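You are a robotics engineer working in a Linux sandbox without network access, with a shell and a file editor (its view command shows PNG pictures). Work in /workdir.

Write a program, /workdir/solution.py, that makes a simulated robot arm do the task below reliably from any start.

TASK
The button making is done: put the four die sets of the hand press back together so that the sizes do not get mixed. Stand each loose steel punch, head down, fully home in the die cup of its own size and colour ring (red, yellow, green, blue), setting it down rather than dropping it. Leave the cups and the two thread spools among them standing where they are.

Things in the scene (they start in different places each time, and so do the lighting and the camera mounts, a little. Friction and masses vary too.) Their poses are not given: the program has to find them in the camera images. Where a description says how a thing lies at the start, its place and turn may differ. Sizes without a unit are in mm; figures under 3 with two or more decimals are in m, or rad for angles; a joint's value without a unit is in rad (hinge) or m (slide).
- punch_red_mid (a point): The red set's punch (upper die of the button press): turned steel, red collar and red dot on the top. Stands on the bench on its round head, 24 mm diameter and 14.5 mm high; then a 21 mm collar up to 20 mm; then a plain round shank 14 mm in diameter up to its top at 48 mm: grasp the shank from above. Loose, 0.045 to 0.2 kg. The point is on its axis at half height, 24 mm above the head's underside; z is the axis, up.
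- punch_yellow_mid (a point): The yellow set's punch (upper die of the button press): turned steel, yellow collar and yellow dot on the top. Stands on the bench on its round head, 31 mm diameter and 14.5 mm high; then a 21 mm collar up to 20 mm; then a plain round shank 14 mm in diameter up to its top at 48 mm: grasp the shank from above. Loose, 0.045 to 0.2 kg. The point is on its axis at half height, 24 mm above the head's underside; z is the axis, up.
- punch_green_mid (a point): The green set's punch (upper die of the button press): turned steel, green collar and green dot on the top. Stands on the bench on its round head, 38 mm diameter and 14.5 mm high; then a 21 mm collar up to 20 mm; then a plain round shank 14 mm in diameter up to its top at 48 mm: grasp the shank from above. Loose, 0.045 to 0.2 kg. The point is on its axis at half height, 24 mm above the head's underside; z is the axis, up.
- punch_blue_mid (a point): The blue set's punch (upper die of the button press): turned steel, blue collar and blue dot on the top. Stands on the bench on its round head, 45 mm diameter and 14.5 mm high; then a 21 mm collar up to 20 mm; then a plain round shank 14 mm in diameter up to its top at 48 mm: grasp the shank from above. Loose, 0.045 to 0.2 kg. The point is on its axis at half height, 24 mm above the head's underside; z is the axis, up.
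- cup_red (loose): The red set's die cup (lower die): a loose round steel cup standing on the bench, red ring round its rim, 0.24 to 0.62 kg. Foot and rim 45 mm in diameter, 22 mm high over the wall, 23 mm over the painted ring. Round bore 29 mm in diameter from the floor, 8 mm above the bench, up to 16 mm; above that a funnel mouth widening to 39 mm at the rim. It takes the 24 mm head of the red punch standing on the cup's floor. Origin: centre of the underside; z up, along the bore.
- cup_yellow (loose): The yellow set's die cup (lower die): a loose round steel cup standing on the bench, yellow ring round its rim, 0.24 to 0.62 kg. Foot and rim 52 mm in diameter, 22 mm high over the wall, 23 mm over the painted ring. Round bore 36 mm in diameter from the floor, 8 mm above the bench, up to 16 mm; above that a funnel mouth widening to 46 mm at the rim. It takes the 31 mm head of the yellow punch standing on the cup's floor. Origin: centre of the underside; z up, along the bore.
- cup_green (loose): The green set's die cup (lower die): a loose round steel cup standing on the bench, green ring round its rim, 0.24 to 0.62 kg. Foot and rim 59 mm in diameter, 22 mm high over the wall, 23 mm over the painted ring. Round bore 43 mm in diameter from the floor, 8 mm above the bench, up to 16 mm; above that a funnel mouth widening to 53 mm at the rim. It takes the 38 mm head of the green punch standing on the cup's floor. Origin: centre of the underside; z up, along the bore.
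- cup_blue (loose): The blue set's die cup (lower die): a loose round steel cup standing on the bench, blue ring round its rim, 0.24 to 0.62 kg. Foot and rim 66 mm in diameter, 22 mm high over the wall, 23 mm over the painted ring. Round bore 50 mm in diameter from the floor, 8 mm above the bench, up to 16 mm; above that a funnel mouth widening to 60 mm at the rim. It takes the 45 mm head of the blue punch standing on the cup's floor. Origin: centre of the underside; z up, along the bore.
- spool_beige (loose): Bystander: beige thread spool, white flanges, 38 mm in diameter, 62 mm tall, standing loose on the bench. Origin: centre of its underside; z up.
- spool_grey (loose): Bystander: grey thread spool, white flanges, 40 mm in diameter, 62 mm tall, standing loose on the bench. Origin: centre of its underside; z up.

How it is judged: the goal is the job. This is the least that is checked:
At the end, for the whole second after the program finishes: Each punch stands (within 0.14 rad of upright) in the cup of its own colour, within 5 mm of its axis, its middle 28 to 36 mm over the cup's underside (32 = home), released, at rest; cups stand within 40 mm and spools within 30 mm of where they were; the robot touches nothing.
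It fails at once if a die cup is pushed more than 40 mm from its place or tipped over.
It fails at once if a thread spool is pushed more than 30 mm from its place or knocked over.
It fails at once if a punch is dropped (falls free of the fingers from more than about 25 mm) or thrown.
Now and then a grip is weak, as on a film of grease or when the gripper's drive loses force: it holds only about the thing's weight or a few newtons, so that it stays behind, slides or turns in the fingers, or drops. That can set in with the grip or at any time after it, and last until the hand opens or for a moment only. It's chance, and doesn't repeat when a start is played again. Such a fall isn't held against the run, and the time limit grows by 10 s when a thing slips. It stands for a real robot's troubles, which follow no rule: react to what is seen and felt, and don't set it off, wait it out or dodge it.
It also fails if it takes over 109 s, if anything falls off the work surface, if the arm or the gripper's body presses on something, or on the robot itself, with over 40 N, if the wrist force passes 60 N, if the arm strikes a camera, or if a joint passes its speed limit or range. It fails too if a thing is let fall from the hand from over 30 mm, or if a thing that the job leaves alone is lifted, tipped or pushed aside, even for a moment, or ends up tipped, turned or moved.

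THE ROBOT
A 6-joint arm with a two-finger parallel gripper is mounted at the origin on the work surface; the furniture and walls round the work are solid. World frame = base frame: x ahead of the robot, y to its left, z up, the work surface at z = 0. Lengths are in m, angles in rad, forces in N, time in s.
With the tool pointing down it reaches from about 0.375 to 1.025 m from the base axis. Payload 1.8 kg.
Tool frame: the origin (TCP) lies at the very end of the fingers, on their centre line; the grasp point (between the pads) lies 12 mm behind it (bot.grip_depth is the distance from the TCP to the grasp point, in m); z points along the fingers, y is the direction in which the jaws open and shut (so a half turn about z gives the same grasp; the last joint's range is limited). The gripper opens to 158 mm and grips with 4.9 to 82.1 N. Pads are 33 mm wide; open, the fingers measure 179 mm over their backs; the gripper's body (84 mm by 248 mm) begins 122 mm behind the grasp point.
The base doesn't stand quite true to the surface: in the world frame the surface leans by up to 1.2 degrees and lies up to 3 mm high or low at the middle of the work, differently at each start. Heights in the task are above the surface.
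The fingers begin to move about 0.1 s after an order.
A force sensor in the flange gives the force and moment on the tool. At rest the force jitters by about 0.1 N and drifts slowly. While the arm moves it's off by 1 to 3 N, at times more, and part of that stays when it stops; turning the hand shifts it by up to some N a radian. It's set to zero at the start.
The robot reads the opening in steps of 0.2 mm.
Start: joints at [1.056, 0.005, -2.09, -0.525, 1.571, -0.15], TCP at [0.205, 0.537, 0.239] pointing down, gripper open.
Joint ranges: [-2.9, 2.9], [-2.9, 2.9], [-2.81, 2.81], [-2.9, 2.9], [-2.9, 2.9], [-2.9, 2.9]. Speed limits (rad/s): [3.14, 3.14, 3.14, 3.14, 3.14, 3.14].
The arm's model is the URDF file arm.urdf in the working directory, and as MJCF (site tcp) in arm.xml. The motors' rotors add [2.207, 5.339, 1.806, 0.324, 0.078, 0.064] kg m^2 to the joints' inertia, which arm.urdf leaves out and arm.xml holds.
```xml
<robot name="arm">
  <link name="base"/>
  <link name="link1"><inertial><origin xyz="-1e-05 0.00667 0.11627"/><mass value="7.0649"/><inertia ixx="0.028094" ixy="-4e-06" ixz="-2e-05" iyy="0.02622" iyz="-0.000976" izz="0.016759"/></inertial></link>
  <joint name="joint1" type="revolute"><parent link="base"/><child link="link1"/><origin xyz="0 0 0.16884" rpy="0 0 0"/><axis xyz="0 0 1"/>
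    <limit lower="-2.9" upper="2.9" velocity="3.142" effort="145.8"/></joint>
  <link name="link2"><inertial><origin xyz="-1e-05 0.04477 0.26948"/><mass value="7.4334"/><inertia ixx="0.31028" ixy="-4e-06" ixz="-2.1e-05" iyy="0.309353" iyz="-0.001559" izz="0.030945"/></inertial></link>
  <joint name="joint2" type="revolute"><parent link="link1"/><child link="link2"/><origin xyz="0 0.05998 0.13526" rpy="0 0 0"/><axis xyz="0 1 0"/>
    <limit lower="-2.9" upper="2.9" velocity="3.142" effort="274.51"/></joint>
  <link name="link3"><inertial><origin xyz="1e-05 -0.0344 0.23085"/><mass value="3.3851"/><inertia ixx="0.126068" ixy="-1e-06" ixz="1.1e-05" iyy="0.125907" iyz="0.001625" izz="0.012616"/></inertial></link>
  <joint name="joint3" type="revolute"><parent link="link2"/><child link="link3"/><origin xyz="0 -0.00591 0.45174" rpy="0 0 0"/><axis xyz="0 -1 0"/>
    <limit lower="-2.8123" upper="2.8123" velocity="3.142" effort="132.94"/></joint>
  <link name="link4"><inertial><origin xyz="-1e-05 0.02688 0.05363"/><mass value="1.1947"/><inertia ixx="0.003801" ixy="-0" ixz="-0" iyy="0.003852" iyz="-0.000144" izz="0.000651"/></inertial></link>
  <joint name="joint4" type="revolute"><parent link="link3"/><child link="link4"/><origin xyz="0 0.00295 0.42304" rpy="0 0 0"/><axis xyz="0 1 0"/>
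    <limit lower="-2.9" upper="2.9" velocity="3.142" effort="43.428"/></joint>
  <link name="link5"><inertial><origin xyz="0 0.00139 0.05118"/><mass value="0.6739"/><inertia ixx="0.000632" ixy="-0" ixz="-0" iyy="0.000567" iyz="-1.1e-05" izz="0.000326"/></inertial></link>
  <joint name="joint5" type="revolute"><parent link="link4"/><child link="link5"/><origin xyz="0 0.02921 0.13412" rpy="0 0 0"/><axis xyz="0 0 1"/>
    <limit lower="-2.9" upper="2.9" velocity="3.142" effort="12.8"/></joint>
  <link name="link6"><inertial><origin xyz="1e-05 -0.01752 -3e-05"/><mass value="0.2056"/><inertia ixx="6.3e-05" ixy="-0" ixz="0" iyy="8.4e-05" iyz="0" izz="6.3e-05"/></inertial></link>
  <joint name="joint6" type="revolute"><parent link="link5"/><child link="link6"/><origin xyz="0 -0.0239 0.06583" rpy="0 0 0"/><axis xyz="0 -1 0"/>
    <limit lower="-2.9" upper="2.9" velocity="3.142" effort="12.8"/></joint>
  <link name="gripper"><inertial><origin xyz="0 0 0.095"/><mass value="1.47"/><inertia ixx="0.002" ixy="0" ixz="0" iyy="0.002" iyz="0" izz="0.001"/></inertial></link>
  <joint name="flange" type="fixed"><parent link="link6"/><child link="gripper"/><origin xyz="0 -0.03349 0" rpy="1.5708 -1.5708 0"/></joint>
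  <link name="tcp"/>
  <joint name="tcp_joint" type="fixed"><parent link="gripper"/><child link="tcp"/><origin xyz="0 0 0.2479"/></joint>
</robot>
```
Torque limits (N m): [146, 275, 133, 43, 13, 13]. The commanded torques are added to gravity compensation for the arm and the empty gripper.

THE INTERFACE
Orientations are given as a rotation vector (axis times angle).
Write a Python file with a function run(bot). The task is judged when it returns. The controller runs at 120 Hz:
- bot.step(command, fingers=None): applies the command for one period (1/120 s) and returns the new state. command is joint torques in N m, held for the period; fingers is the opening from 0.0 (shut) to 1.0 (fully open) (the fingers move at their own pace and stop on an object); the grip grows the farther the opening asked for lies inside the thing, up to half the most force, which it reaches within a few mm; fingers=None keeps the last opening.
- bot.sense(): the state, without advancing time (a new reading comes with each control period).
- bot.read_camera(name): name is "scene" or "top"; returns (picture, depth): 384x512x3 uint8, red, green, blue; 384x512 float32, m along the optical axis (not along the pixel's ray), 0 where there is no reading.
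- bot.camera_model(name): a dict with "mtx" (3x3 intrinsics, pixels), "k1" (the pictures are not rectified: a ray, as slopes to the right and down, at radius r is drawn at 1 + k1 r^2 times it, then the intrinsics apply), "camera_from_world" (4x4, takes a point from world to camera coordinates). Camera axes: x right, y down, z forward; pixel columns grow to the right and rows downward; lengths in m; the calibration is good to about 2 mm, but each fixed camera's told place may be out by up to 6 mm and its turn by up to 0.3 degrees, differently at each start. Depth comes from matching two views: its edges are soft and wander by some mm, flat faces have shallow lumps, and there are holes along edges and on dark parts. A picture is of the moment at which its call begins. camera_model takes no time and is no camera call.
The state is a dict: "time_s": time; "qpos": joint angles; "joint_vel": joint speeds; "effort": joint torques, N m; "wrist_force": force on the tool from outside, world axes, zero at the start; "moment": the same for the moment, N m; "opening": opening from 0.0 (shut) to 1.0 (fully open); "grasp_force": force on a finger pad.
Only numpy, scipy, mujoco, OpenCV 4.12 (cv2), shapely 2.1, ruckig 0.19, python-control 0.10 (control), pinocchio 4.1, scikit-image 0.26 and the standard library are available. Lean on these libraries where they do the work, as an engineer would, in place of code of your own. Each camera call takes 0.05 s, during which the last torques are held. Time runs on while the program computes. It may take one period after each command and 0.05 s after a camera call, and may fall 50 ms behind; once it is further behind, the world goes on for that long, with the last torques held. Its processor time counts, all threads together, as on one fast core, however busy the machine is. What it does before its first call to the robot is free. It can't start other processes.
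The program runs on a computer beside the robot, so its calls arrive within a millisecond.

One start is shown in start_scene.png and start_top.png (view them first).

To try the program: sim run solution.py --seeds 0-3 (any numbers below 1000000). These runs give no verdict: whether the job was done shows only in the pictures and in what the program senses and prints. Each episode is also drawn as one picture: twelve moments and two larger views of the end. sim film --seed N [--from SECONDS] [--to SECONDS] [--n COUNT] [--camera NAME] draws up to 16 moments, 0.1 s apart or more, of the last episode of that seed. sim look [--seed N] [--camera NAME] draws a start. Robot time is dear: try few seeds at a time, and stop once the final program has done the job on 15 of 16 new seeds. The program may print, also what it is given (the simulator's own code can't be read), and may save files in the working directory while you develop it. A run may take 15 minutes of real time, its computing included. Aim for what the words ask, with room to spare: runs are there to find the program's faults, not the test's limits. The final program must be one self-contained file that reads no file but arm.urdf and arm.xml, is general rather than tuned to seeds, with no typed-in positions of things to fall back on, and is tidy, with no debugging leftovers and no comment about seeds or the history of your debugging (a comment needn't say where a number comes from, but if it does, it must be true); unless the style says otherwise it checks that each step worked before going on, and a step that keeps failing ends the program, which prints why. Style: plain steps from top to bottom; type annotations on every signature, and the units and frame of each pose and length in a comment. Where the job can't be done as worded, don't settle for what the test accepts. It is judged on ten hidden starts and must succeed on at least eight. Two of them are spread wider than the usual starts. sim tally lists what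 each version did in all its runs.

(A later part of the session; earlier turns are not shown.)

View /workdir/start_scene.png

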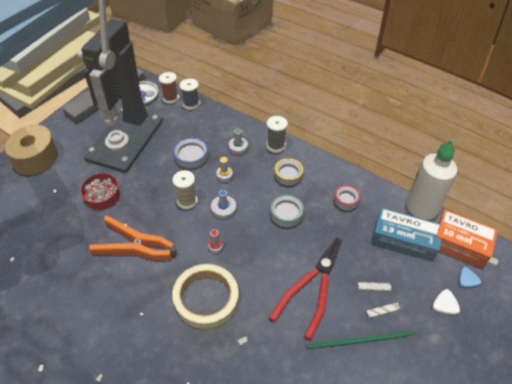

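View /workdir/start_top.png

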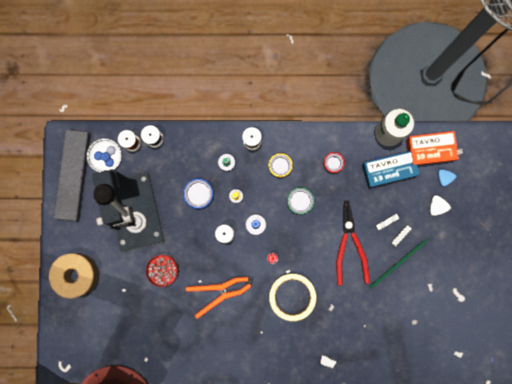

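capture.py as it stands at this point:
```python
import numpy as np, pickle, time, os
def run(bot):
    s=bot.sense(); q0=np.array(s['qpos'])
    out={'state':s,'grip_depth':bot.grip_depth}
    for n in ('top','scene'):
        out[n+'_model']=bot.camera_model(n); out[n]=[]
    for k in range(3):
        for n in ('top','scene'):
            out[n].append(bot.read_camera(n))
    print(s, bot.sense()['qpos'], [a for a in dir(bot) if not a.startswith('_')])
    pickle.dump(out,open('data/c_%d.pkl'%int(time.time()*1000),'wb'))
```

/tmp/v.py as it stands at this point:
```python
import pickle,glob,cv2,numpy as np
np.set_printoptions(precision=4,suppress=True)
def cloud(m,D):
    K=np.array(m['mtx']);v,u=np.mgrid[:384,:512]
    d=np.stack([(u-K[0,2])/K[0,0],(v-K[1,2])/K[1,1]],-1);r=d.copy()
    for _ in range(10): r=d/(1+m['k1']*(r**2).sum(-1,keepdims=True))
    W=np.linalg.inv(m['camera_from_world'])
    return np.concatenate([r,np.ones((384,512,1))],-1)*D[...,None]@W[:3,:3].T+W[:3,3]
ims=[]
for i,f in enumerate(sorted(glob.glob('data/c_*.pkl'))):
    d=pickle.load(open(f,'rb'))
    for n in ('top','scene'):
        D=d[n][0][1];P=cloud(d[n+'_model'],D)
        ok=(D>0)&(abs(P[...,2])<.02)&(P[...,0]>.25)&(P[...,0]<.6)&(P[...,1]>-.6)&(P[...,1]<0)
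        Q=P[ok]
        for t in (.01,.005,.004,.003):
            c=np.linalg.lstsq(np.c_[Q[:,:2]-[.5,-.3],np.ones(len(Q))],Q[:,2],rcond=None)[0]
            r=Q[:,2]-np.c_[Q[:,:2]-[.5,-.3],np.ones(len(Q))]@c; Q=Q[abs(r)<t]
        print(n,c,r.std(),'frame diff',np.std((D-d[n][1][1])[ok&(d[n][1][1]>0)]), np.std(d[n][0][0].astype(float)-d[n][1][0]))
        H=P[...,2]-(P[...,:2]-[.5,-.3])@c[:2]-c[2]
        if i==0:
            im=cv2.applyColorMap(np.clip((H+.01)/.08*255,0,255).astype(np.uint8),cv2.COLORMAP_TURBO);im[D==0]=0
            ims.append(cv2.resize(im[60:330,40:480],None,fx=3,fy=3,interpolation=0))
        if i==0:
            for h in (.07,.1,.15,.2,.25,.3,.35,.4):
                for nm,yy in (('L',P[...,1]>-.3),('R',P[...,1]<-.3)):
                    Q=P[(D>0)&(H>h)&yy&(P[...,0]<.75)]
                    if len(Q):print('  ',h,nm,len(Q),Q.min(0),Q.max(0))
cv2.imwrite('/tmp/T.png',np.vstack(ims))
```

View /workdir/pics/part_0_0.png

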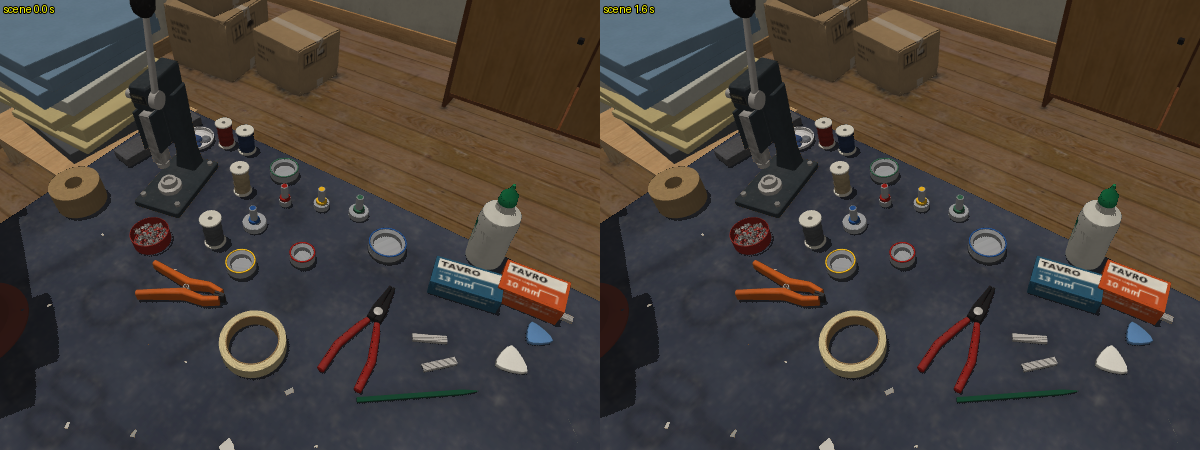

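```bash
cd /workdir; cat > explore.py <<'E'
import numpy as np, pickle, mujoco
from scipy.spatial.transform import Rotation as Rot
m=mujoco.MjModel.from_xml_path('arm.xml');d=mujoco.MjData(m)
def fk(q):
    d.qpos[:]=q;mujoco.mj_kinematics(m,d);mujoco.mj_comPos(m,d)
    J=np.zeros((6,6));mujoco.mj_jacSite(m,d,J[:3],J[3:],0)
    return d.site_xpos[0].copy(),d.site_xmat[0].reshape(3,3).copy(),J
def ik(p,R,q):
    q=q.copy()
    for _ in range(50):
        a,B,J=fk(q);e=np.r_[p-a,Rot.from_matrix(R@B.T).as_rotvec()]
        dq=np.linalg.solve(J,e);q+=dq*min(1,.3/abs(dq).max())
        if abs(e).max()<1e-7:break
    return q
def down(y): return Rot.from_euler('z',y).as_matrix()@np.diag([1.,-1,-1])
def run(bot):
    s=bot.sense();L=[];pics=[];st={'q':s['qpos'].copy(),'s':s,'I':np.zeros(6)}
    M=np.zeros((6,6))
    def step(q,v,a,f=None,extra=0):
        s=st['s'];d.qpos[:]=s['qpos'];d.qvel[:]=0;mujoco.mj_forward(m,d);mujoco.mj_fullM(m,d,M);g=d.qfrc_bias.copy()
        w=10;e=q-s['qpos'];st['I']+=e/120
        u=M@(a+w*w*e+1.6*w*(v-s['joint_vel'])+200*st['I'])+extra
        st['s']=s=bot.step(u,f)
        L.append(np.r_[s['time_s'],q,v,s['qpos'],s['joint_vel'],u,s['effort'],g,s['wrist_force'],s['opening'],s['grasp_force']])
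    def go(q1,T,f=None):
        q0=st['q'];n=int(T*120)
        for i in range(1,n+1):
            t=i/n;step(q0+(q1-q0)*(10*t**3-15*t**4+6*t**5),(q1-q0)*30*t*t*(1-t)**2/T,(q1-q0)*(60*t-180*t*t+120*t**3)/T/T,f)
        st['q']=q1
    def snap():
        pics.append((st['s'],bot.read_camera('top'),bot.read_camera('scene')));st['s']=bot.sense()
    go(st['q'],.5)
    p,R,_=fk(st['q'])
    q=ik(np.r_[p[:2],.48],down(1.2),st['q']);go(q,1.5)
    q=q.copy();q[0]=-.95;go(q,2.2,0.)
    q=ik(np.array([.42,-.42,.12]),down(-.9),q);go(q,1.6);go(q,.8);snap()
    for j in range(6):
        for k in range(6): step(q,0*q,0*q,None,np.eye(6)[j]*[15,20,12,4,2,1.5][j])
        go(q,.4)
    q=ik(np.array([.42,-.42,.12]),down(.65),q);go(q,1.3,.3);go(q,.5);snap()
    q=ik(np.array([.42,-.42,.10]),down(.65),q);go(q,1.3,0.);go(q,.5);snap()
    pickle.dump((np.array(L),pics,bot.camera_model('top'),bot.camera_model('scene')),open('data/explore.pkl','wb'))
E
sim run explore.py --seeds 0; cat > /tmp/plot.py <<'E'
import numpy as np,cv2
def plot(rows,t,fn,W=1500,H=170):
    out=[]
    for name,ys in rows:
        im=np.full((H,W,3),255,np.uint8);lo=min(np.min(y) for y in ys);hi=max(np.max(y) for y in ys)+1e-12
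        for s in range(int(t[0])+1,int(t[-1])+1):
            x=int((s-t[0])/(t[-1]-t[0])*W);cv2.line(im,(x,0),(x,H),(225,225,225));cv2.putText(im,str(s),(x,H-3),0,.35,(90,90,90))
        z=int(H-5-(0-lo)/(hi-lo)*(H-10));cv2.line(im,(0,z),(W,z),(200,200,200))
        for y,c in zip(ys,[(0,0,255),(0,150,0),(255,0,0),(0,150,200),(200,0,200),(0,0,0)]):
            cv2.polylines(im,[np.c_[(t-t[0])/(t[-1]-t[0])*W,H-5-(y-lo)/(hi-lo)*(H-10)].astype(np.int32)],False,c,1,cv2.LINE_AA)
        cv2.putText(im,f'{name} [{lo:.4g},{hi:.4g}]',(5,14),0,.5,(0,0,0));im[-1]=0;out.append(im)
    cv2.imwrite(fn,np.vstack(out))
E
cat > /tmp/v.py <<'E'
import pickle,numpy as np,cv2
from plot import plot
L,pics,*_=pickle.load(open('data/explore.pkl','rb'))
t=L[:,0];qd,vd,q,v,u,ef,g=[L[:,1+6*i:7+6*i] for i in range(7)]
plot([(f'e{j}',[qd[:,j]-q[:,j]]) for j in range(6)]+[('F',list(L[:,43:46].T)),('open',[L[:,46]]),('gf',[L[:,47]])],t,'/tmp/a.png')
plot([(f'u, effort-g {j}',[u[:,j],ef[:,j]-g[:,j]]) for j in range(6)]+[(f'v {j}',[v[:,j]-vd[:,j],np.gradient(q[:,j],t)-vd[:,j]]) for j in range(4)],t,'/tmp/b.png')
cv2.imwrite('/tmp/T.png',np.vstack([np.hstack([p[k][0][...,::-1] for p in pics]) for k in (1,2)]))
E
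python3 /tmp/v.py
```

View /tmp/T.png

View /tmp/a.png

View /tmp/b.png

```text
seed 0: ran (14.5 s)
  peaks (forces smoothed over 0.04 s; joint_speed as a share of its limit): {'wrist_N': 4.29, 'joint_speed': 0.76}
seed 0 drawn, picture: /workdir/pics/film_7_0.png
1 run
```

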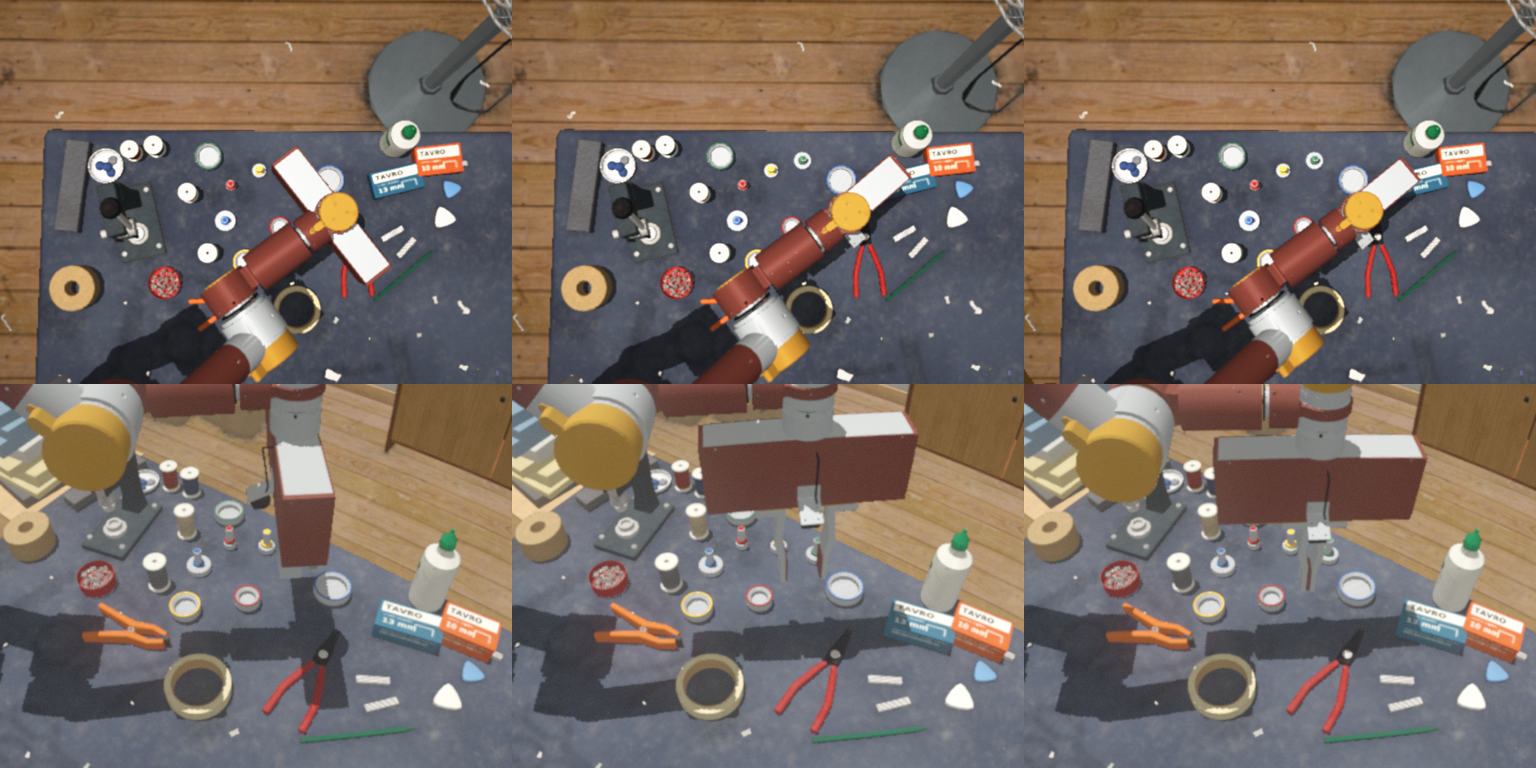

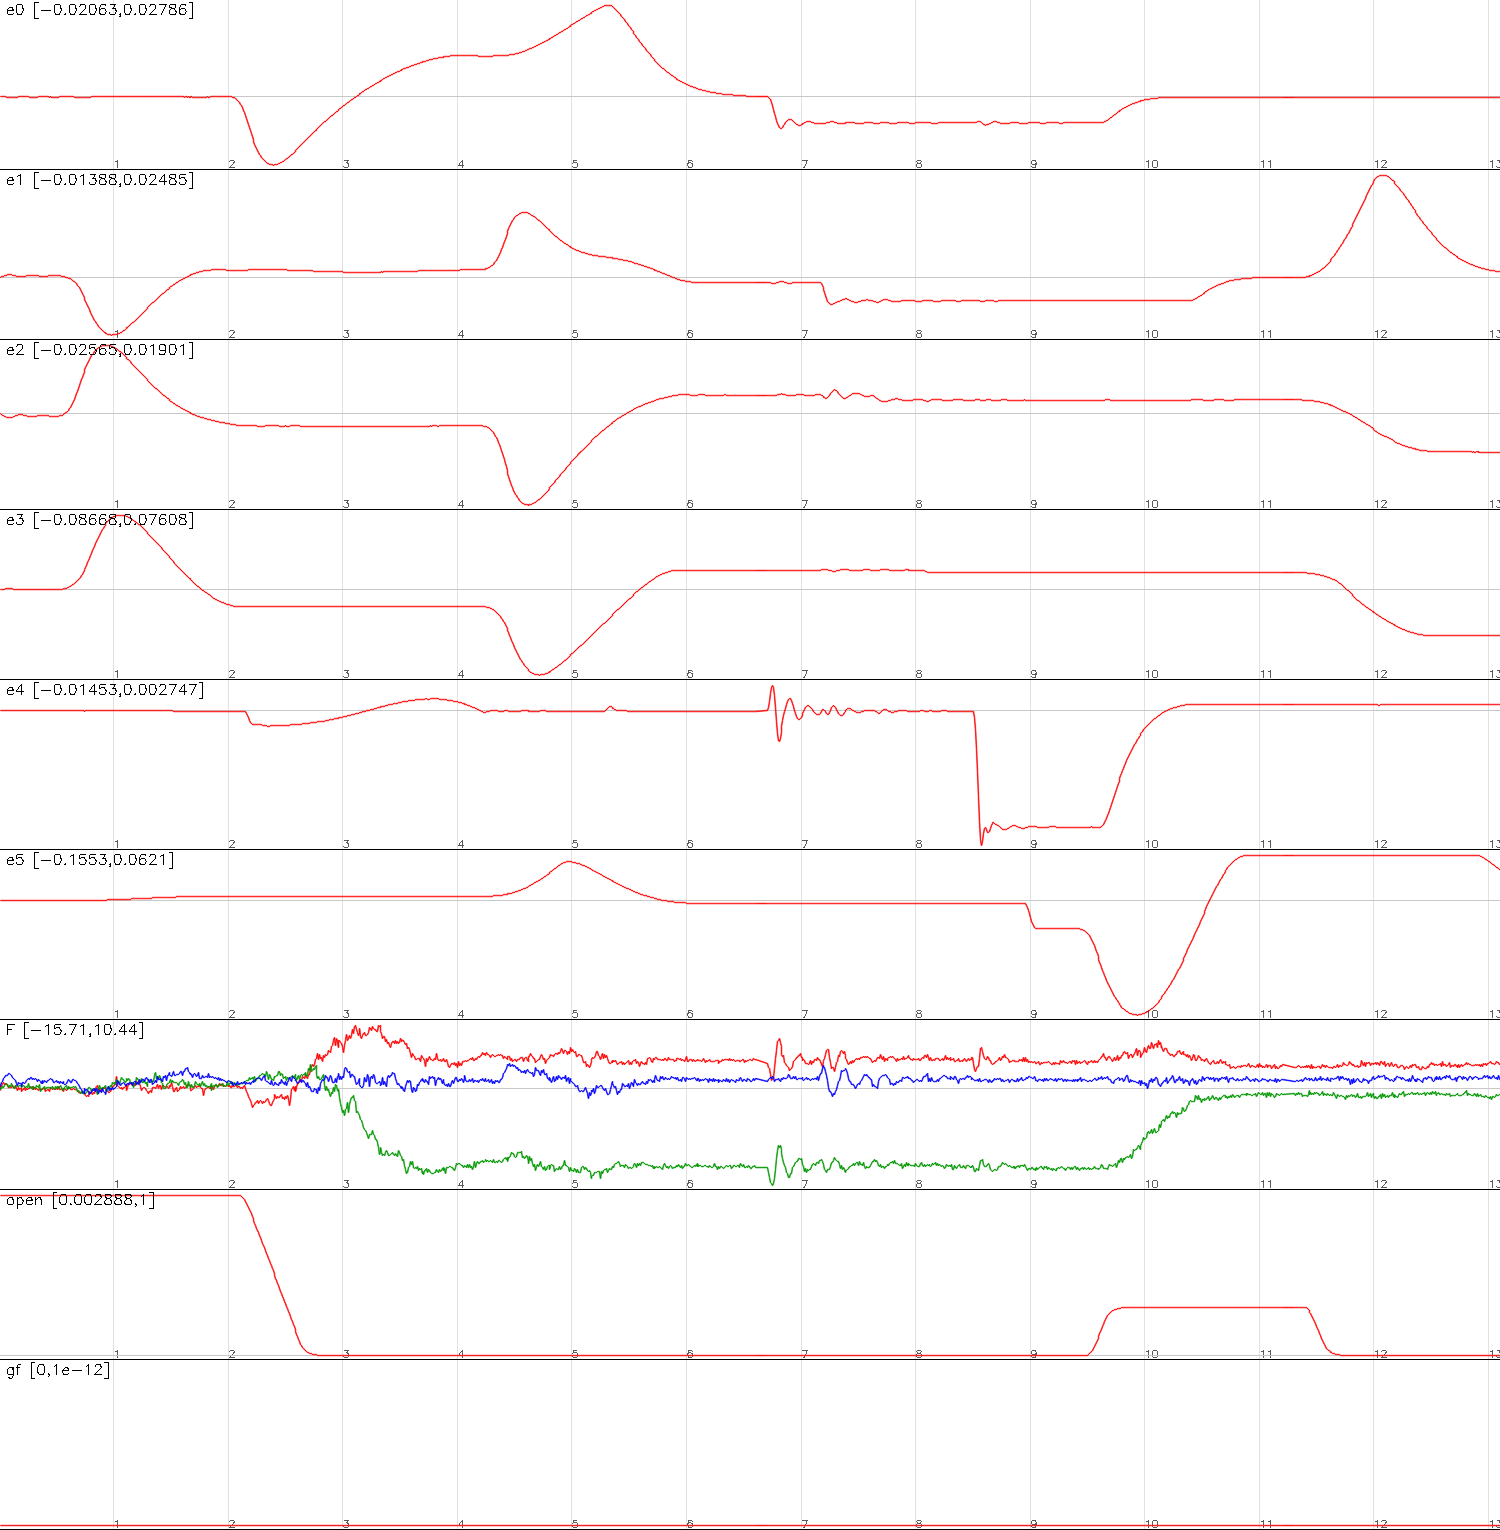

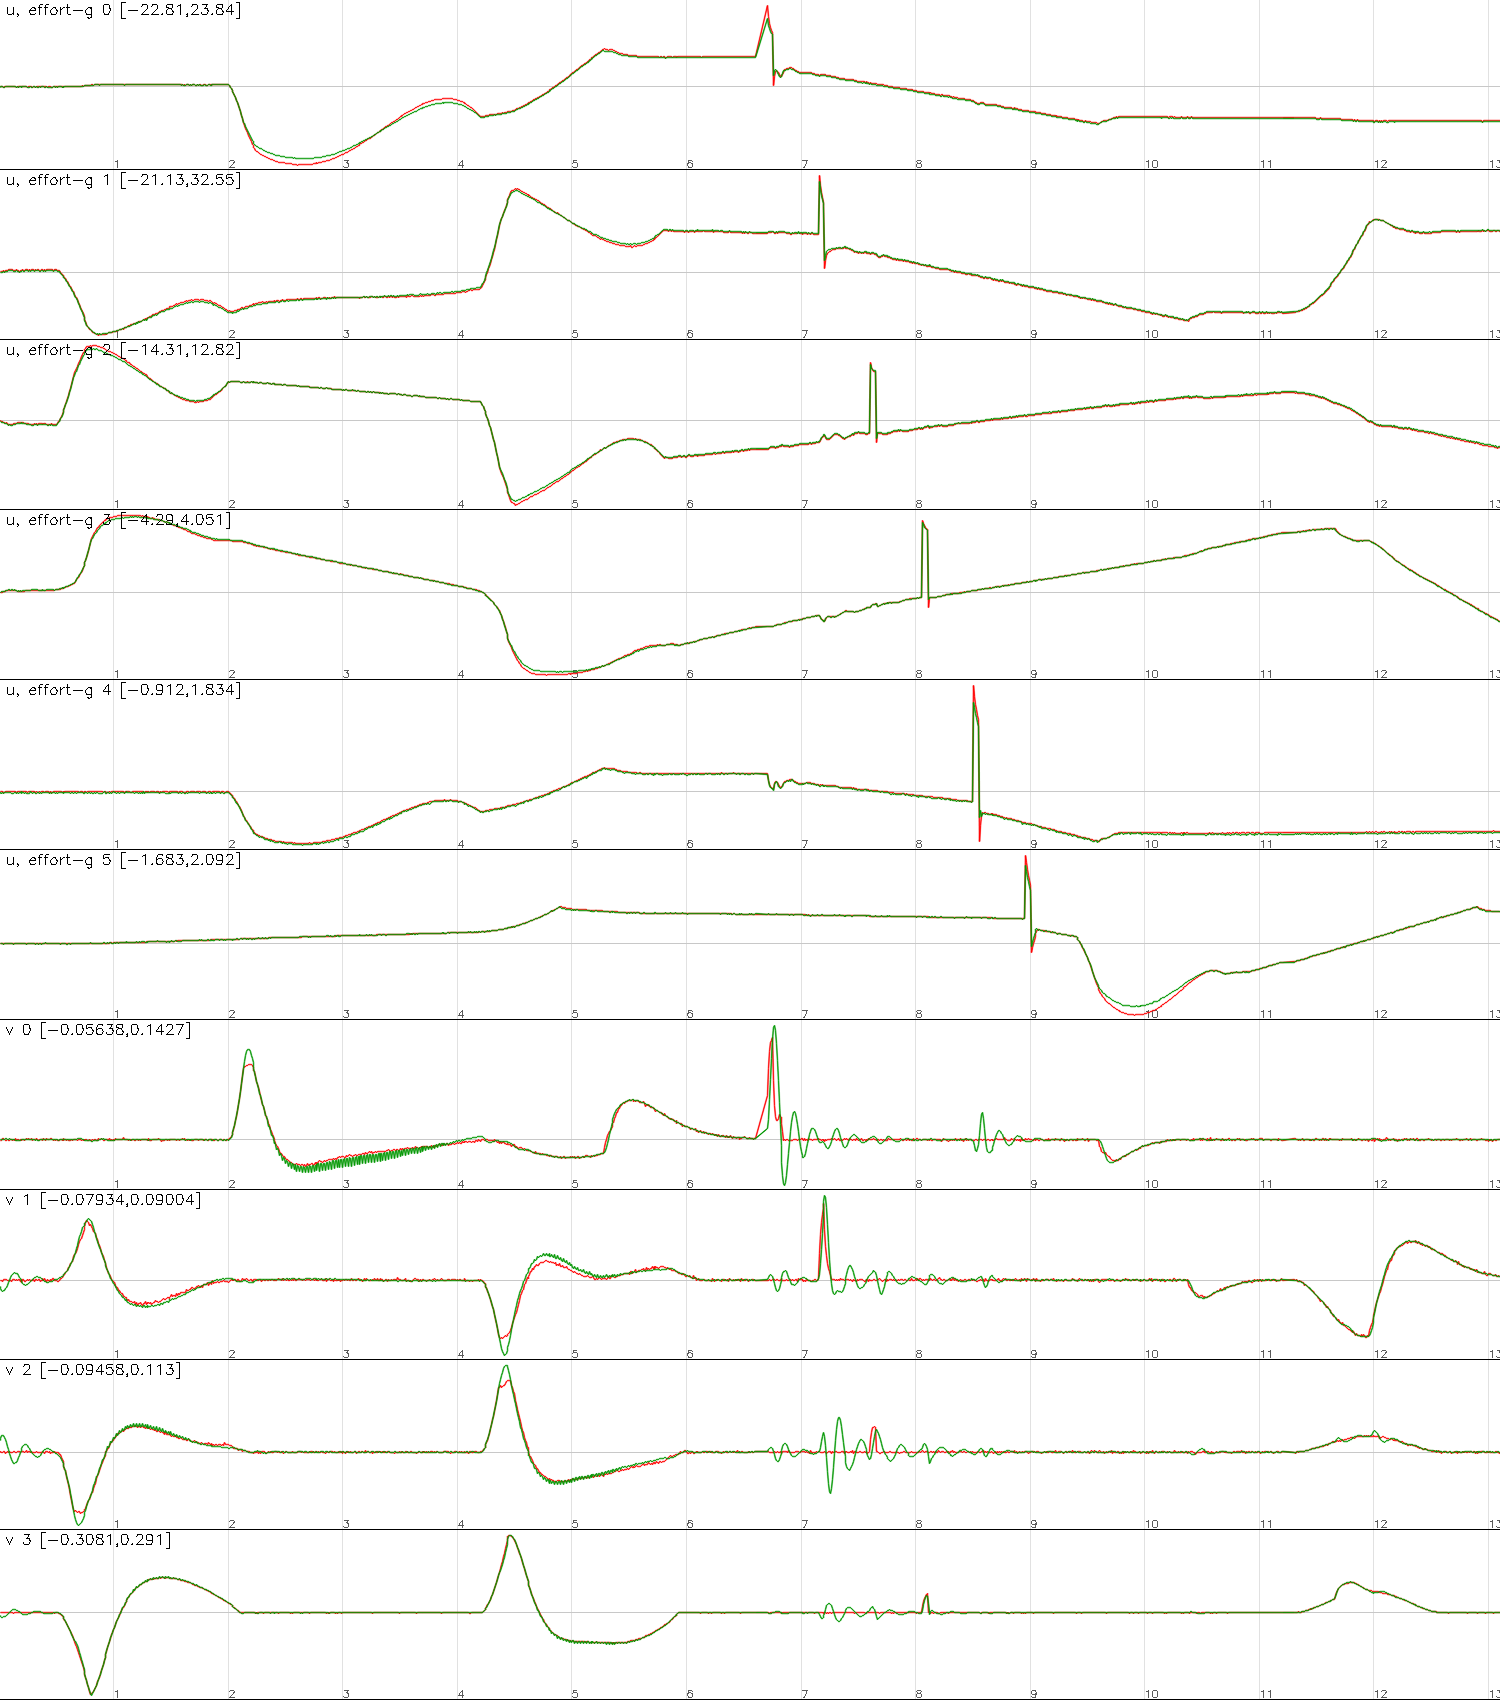

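```bash
cd /workdir; cat > /tmp/common.py <<'E'
import pickle,glob,cv2,numpy as np,mujoco
np.set_printoptions(precision=4,suppress=True,linewidth=160)
def cloud(m,D):
    K=np.array(m['mtx']);v,u=np.mgrid[:384,:512]
    d=np.stack([(u-K[0,2])/K[0,0],(v-K[1,2])/K[1,1]],-1);r=d.copy()
    for _ in range(10): r=d/(1+m['k1']*(r**2).sum(-1,keepdims=True))
    W=np.linalg.inv(m['camera_from_world'])
    return np.concatenate([r,np.ones((384,512,1))],-1)*D[...,None]@W[:3,:3].T+W[:3,3]
E
cat > /tmp/v.py <<'E'
from common import *
L,pics,mt,ms=pickle.load(open('data/explore.pkl','rb'))
m=mujoco.MjModel.from_xml_path('arm.xml');d=mujoco.MjData(m)
t=L[:,0];qd,vd,q,v,u,ef,g=[L[:,1+6*i:7+6*i] for i in range(7)]
print(np.diff(t)[:12])
from scipy.ndimage import gaussian_filter1d as G
a=np.gradient(G(v,2,axis=0),t,axis=0);r=[]
for i in range(len(t)):
    d.qpos[:]=q[i];d.qvel[:]=v[i];d.qacc[:]=a[i];mujoco.mj_inverse(m,d);r.append(u[i]-(d.qfrc_inverse-g[i]))
r=np.array(r)
for j in range(6):
    k=(abs(v[:,j])>.01)&((t<6.5)|(t>9.4));A=np.c_[np.sign(v[k,j]),v[k,j]];c=np.linalg.lstsq(A,r[k,j],rcond=None)[0];print(j,k.sum(),c,np.std(r[k,j]-A@c))
rows=[]
for s,top,sc in pics:
    d.qpos[:]=s['qpos'];mujoco.mj_forward(m,d);p=d.site_xpos[0];R=d.site_xmat[0].reshape(3,3);print(p,R[:,0],s['qpos'])
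    P=np.vstack([cloud(mt,top[1])[top[1]>0],cloud(ms,sc[1])[sc[1]>0]]);C=np.vstack([top[0][top[1]>0],sc[0][sc[1]>0]])[:,::-1]
    Q=(P-p)@R;k=(P[:,2]>.08)&(np.hypot(Q[:,0],Q[:,1])<.36)&(P[:,1]<-.12)&((P[:,2]>.18)|(P[:,0]<.53));Q=Q[k];C=C[k]
    row=[]
    for ax in (0,1):
        im=np.zeros((500,700,3),np.uint8)+40
        for x in range(0,700,50):im[:,x]=90
        for x in range(0,500,50):im[x]=90
        for (x,y),c in zip(np.c_[350+Q[:,ax]*1000,450+Q[:,2]*1000].astype(int),C):cv2.circle(im,(x,y),1,c.tolist(),-1)
        row.append(im)
    rows.append(np.hstack(row))
cv2.imwrite('/tmp/a.png',np.vstack(rows))
z=lambda im:cv2.resize(im[...,::-1],None,fx=4,fy=4,interpolation=cv2.INTER_CUBIC)
cv2.imwrite('/tmp/b.png',np.hstack([z(pics[0][1][0][110:320,220:410]),z(pics[1][2][0][10:220,200:390])]))
E
python3 /tmp/v.py
```

View /tmp/a.png

View /tmp/b.png

```text
[0.0084 0.0083 0.0083 0.0084 0.0083 0.0083 0.0084 0.0083 0.0083 0.0084 0.0083 0.0083]
0 385 [8.8809 5.2805] 0.13820777905417034
1 460 [13.7333  9.7032] 0.3399156926131595
2 336 [6.4726 2.9651] 0.23094629986512274
3 358 [2.7979 1.2103] 0.04501421400328424
4 60 [ 0.7252 -0.1373] 0.013247249381084012
5 314 [0.717  0.3547] 0.006569951575262326
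[ 0.4216 -0.4222  0.1209] [ 0.6187 -0.7855  0.0137] [-0.9313  0.2428 -2.1828 -0.8686  1.5709 -0.0276]
[ 0.4217 -0.4225  0.1217] [ 0.757   0.6535 -0.0016] [-0.931   0.2416 -2.1815 -0.866   1.5702 -1.6432]
[ 0.4155 -0.4143  0.0967] [0.7703 0.6377 0.0011] [-0.931   0.2818 -2.1812 -0.8575  1.5702 -1.6225]
```

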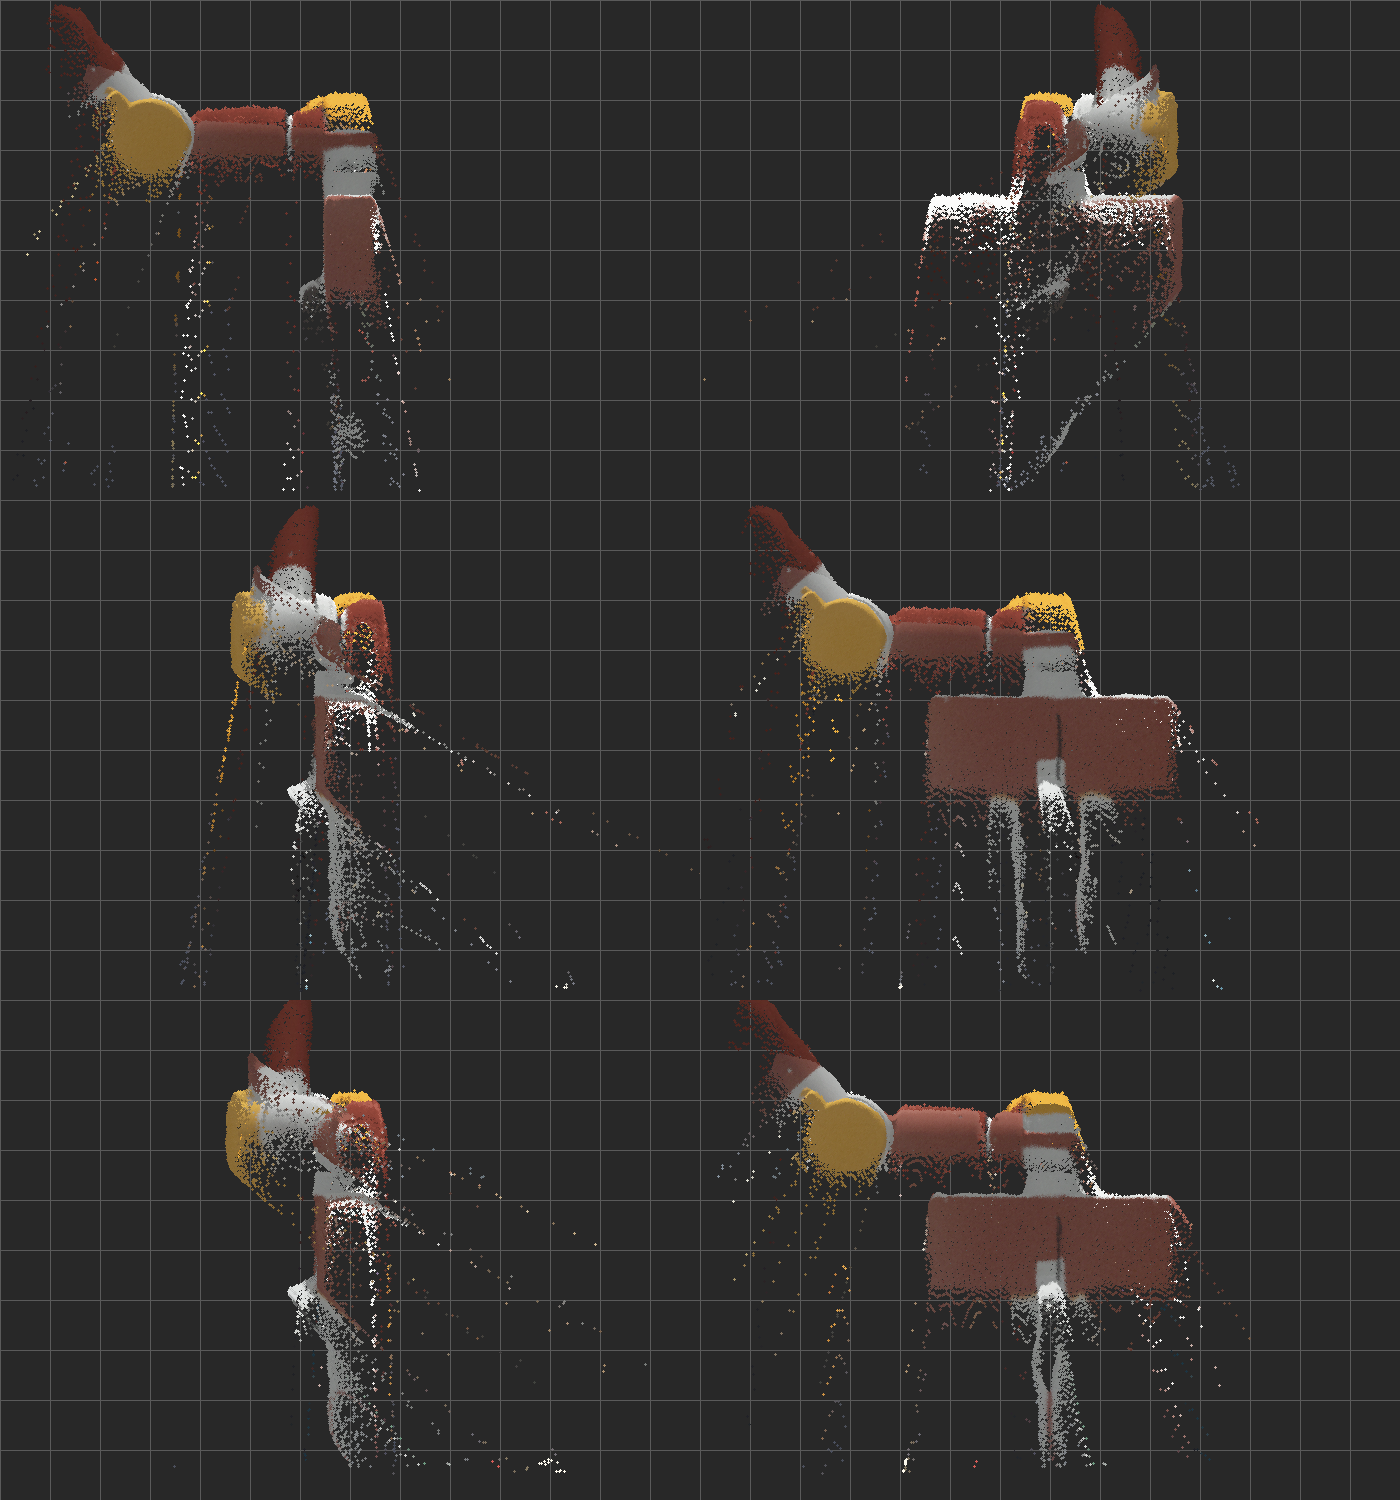

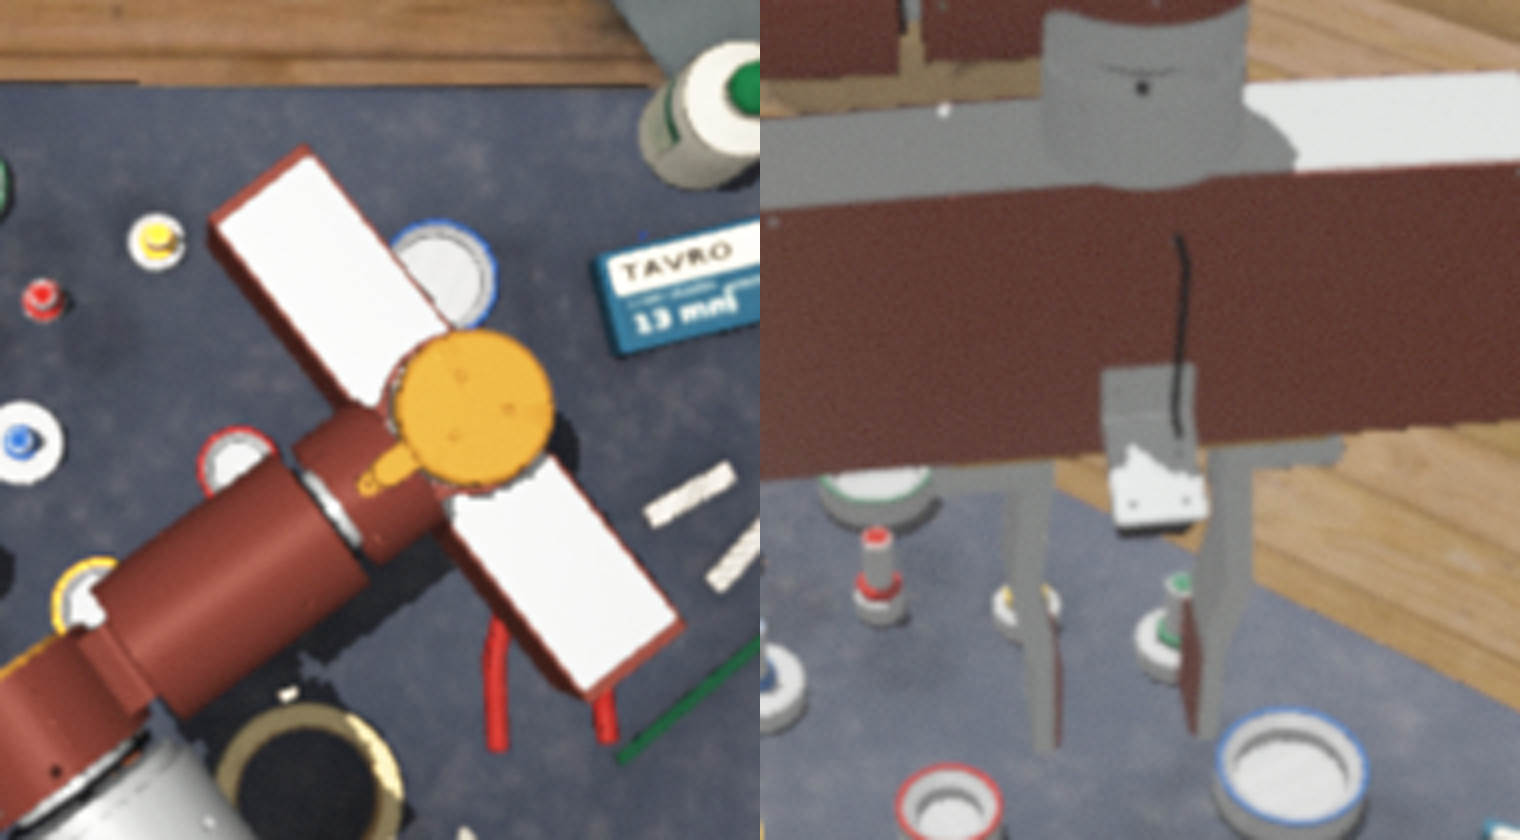

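```bash
cd /workdir; sed -i 's/print(s, bot.*//' capture.py; sim run capture.py --seeds 6-21 | grep -c ran; ls data | wc -l
cat > /tmp/v.py <<'E'
from common import *
T=[pickle.load(open(f,'rb'))['top'][0][0][100:300,60:430,::-1] for f in sorted(glob.glob('data/c_*.pkl'))[6:]]
cv2.imwrite('/tmp/T.png',np.vstack([np.hstack(T[i:i+4]) for i in range(0,16,4)]))
E
python3 /tmp/v.py
cat > /tmp/mock.py <<'E'
import numpy as np,mujoco
class Mock:
    grip_depth=.0115
    def __init__(s,q,fs=1.,delay=0):
        s.m=mujoco.MjModel.from_xml_path('/workdir/arm.xml');s.Jm=s.m.dof_armature.copy();s.m.dof_armature[:]=0.001;s.m.opt.timestep=1/2400
        s.d=mujoco.MjData(s.m);s.d.qpos[:]=q;mujoco.mj_forward(s.m,s.d)
        s.K=np.array([2500,4500,2250,880,220,220.]);s.D=s.K*.003;s.D[5]=.1;s.th=q+s.d.qfrc_bias/s.K;s.w=np.zeros(6)
        s.fc=fs*np.array([8.9,13.7,6.5,2.8,.72,.72]);s.fv=fs*np.array([5.3,9.7,3,1.2,.35,.35]);s.t=0;s.buf=[np.zeros(6)]*delay;s.d2=mujoco.MjData(s.m);s.o=1.
    def sense(s): return dict(time_s=s.t,qpos=s.d.qpos+np.random.randn(6)*1e-5,joint_vel=s.w+np.random.randn(6)*7e-4,wrist_force=np.zeros(3),moment=np.zeros(3),opening=s.o,grasp_force=0.)
    def step(s,u,fingers=None):
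        s.buf.append(np.array(u));u=s.buf.pop(0);h=1/2400
        s.d2.qpos[:]=s.d.qpos;mujoco.mj_forward(s.m,s.d2);g=s.d2.qfrc_bias
        for _ in range(20):
            sp=s.K*(s.th-s.d.qpos)+s.D*(s.w-s.d.qvel);s.d.qfrc_applied[:]=sp;mujoco.mj_step(s.m,s.d)
            w=s.w+h*(u+g-sp-s.fv*s.w)/s.Jm;s.w=np.sign(w)*np.maximum(abs(w)-h*s.fc/s.Jm,0);s.th=s.th+h*s.w
        s.t+=1/120;return s.sense()
E
cat > /tmp/tune.py <<'E'
import sys;sys.path.insert(0,'/workdir')
from mock import *;from explore import fk,ik,down,m,d
np.set_printoptions(precision=2,suppress=True)
def test(kv,ki,kp,fs,delay,eps):
    q0=ik(np.array([.5,-.3,.1]),down(0),np.array([-.9,.24,-2.18,-.87,1.57,0]));b=Mock(q0,fs,delay);s=b.sense();I=np.zeros(6);M=np.zeros((6,6));out=[]
    FC=np.array([8.9,13.7,6.5,2.8,.72,.72]);FV=np.array([5.3,9.7,3,1.2,.35,.35]);Kv=kv*b.Jm*np.array([1.2,1,1.2,1.2,1.4,.9])
    p=np.array([.5,-.3,.1]);q=q0;vp=np.zeros(6)
    for dp,T in (([0,0,-.07],1.),([0,0,0],.3),([0,0,.03],.6),([.08,-.2,0],2.),([0,0,-.04],1.5),([0,0,0],.3)):
        n=int(T*120);E=[]
        for i in range(1,n+1):
            t=i/n;pp=p+np.array(dp)*(10*t**3-15*t**4+6*t**5);qn=ik(pp,down(0),q);v=(qn-q)*120;a=(v-vp)*120;vp=v
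            d.qpos[:]=q;mujoco.mj_forward(m,d);mujoco.mj_fullM(m,d,M)
            vc=v+kp*(q-s['qpos']);ev=vc-s['joint_vel'];I+=ki*Kv*ev/120
            s=b.step(M@a+FC*np.tanh(vc/eps)*.9+FV*v+Kv*ev+I);q=qn;E.append(np.linalg.norm(fk(s['qpos'])[0]-pp)*1e3)
        p=pp;out+=[max(E),E[-1]]
    return np.array(out)
for g in ((50,15,8,.01),(50,25,8,.01),(70,20,10,.01),(50,15,8,.03),(70,20,6,.02),(70,20,14,.02)):
    for fs,dl in ((1,0),(.7,1),(1.3,1)): print(g,fs,dl,test(*g[:3],fs,dl,g[3]))
E
python3 /tmp/tune.py
```

View /tmp/T.png

```text
16
23
(50, 15, 8, 0.01) 1 0 [1.19 0.88 1.05 0.6  1.4  1.07 1.55 0.84 1.37 0.97 0.92 0.35]
(50, 15, 8, 0.01) 0.7 1 [1.53 0.76 1.27 0.98 2.58 1.33 1.81 0.71 1.16 0.32 0.95 0.7 ]
(50, 15, 8, 0.01) 1.3 1 [1.58 0.96 1.18 0.84 2.26 1.62 2.1  0.84 1.8  0.28 1.03 0.78]
(50, 25, 8, 0.01) 1 0 [1.16 0.46 1.2  0.62 1.3  1.25 1.4  0.88 1.77 1.41 1.63 1.32]
(50, 25, 8, 0.01) 0.7 1 [ 2.24  0.91  1.69  1.1   3.48  3.1  12.59  5.43 48.22 48.22 67.97 65.97]
(50, 25, 8, 0.01) 1.3 1 [2.3  0.86 1.84 1.24 2.52 2.52 3.11 2.51 8.28 6.05 6.07 1.66]
(70, 20, 10, 0.01) 1 0 [1.41 1.41 1.55 0.93 1.43 1.43 3.03 0.88 8.23 7.53 7.24 2.29]
(70, 20, 10, 0.01) 0.7 1 [   2.83    2.64    4.22    1.45    8.96    8.82  203.4   157.5   914.79
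  863.91 1133.64  840.89]
(70, 20, 10, 0.01) 1.3 1 [  2.79   0.36   2.75   0.29   1.8    0.17  23.03  16.36 199.29  31.46
 283.64 216.99]
(50, 15, 8, 0.03) 1 0 [1.79 0.97 1.19 0.37 1.75 1.75 1.87 1.   2.01 0.38 0.46 0.24]
(50, 15, 8, 0.03) 0.7 1 [2.06 0.72 1.48 0.84 2.77 1.82 2.16 0.83 1.53 0.8  1.26 0.87]
(50, 15, 8, 0.03) 1.3 1 [2.14 1.08 1.15 0.42 2.65 2.47 2.9  1.23 3.   0.65 0.59 0.16]
(70, 20, 6, 0.02) 1 0 [1.42 0.9  1.28 0.29 1.14 1.14 1.46 0.81 1.48 0.75 0.72 0.19]
(70, 20, 6, 0.02) 0.7 1 [1.5  0.76 1.63 0.53 1.52 1.33 1.35 1.12 2.19 1.41 1.81 1.46]
(70, 20, 6, 0.02) 1.3 1 [1.62 0.61 1.62 0.79 2.02 1.88 2.03 1.1  2.14 1.19 1.49 0.59]
(70, 20, 14, 0.02) 1 0 [   4.92    4.68    5.1     4.32    9.46    9.46  484.47   83.12 1600.71
  692.87 1684.49  492.75]
(70, 20, 14, 0.02) 0.7 1 [  19.49   19.49   45.63   45.63  299.23  144.87 1774.55 1118.58 1867.78
 1847.14 1937.87 1217.23]
(70, 20, 14, 0.02) 1.3 1 [  14.1    14.1    25.34    8.06  154.33  152.77 1870.52 1567.81 1809.71
 1153.61 1602.06 1574.36]
```

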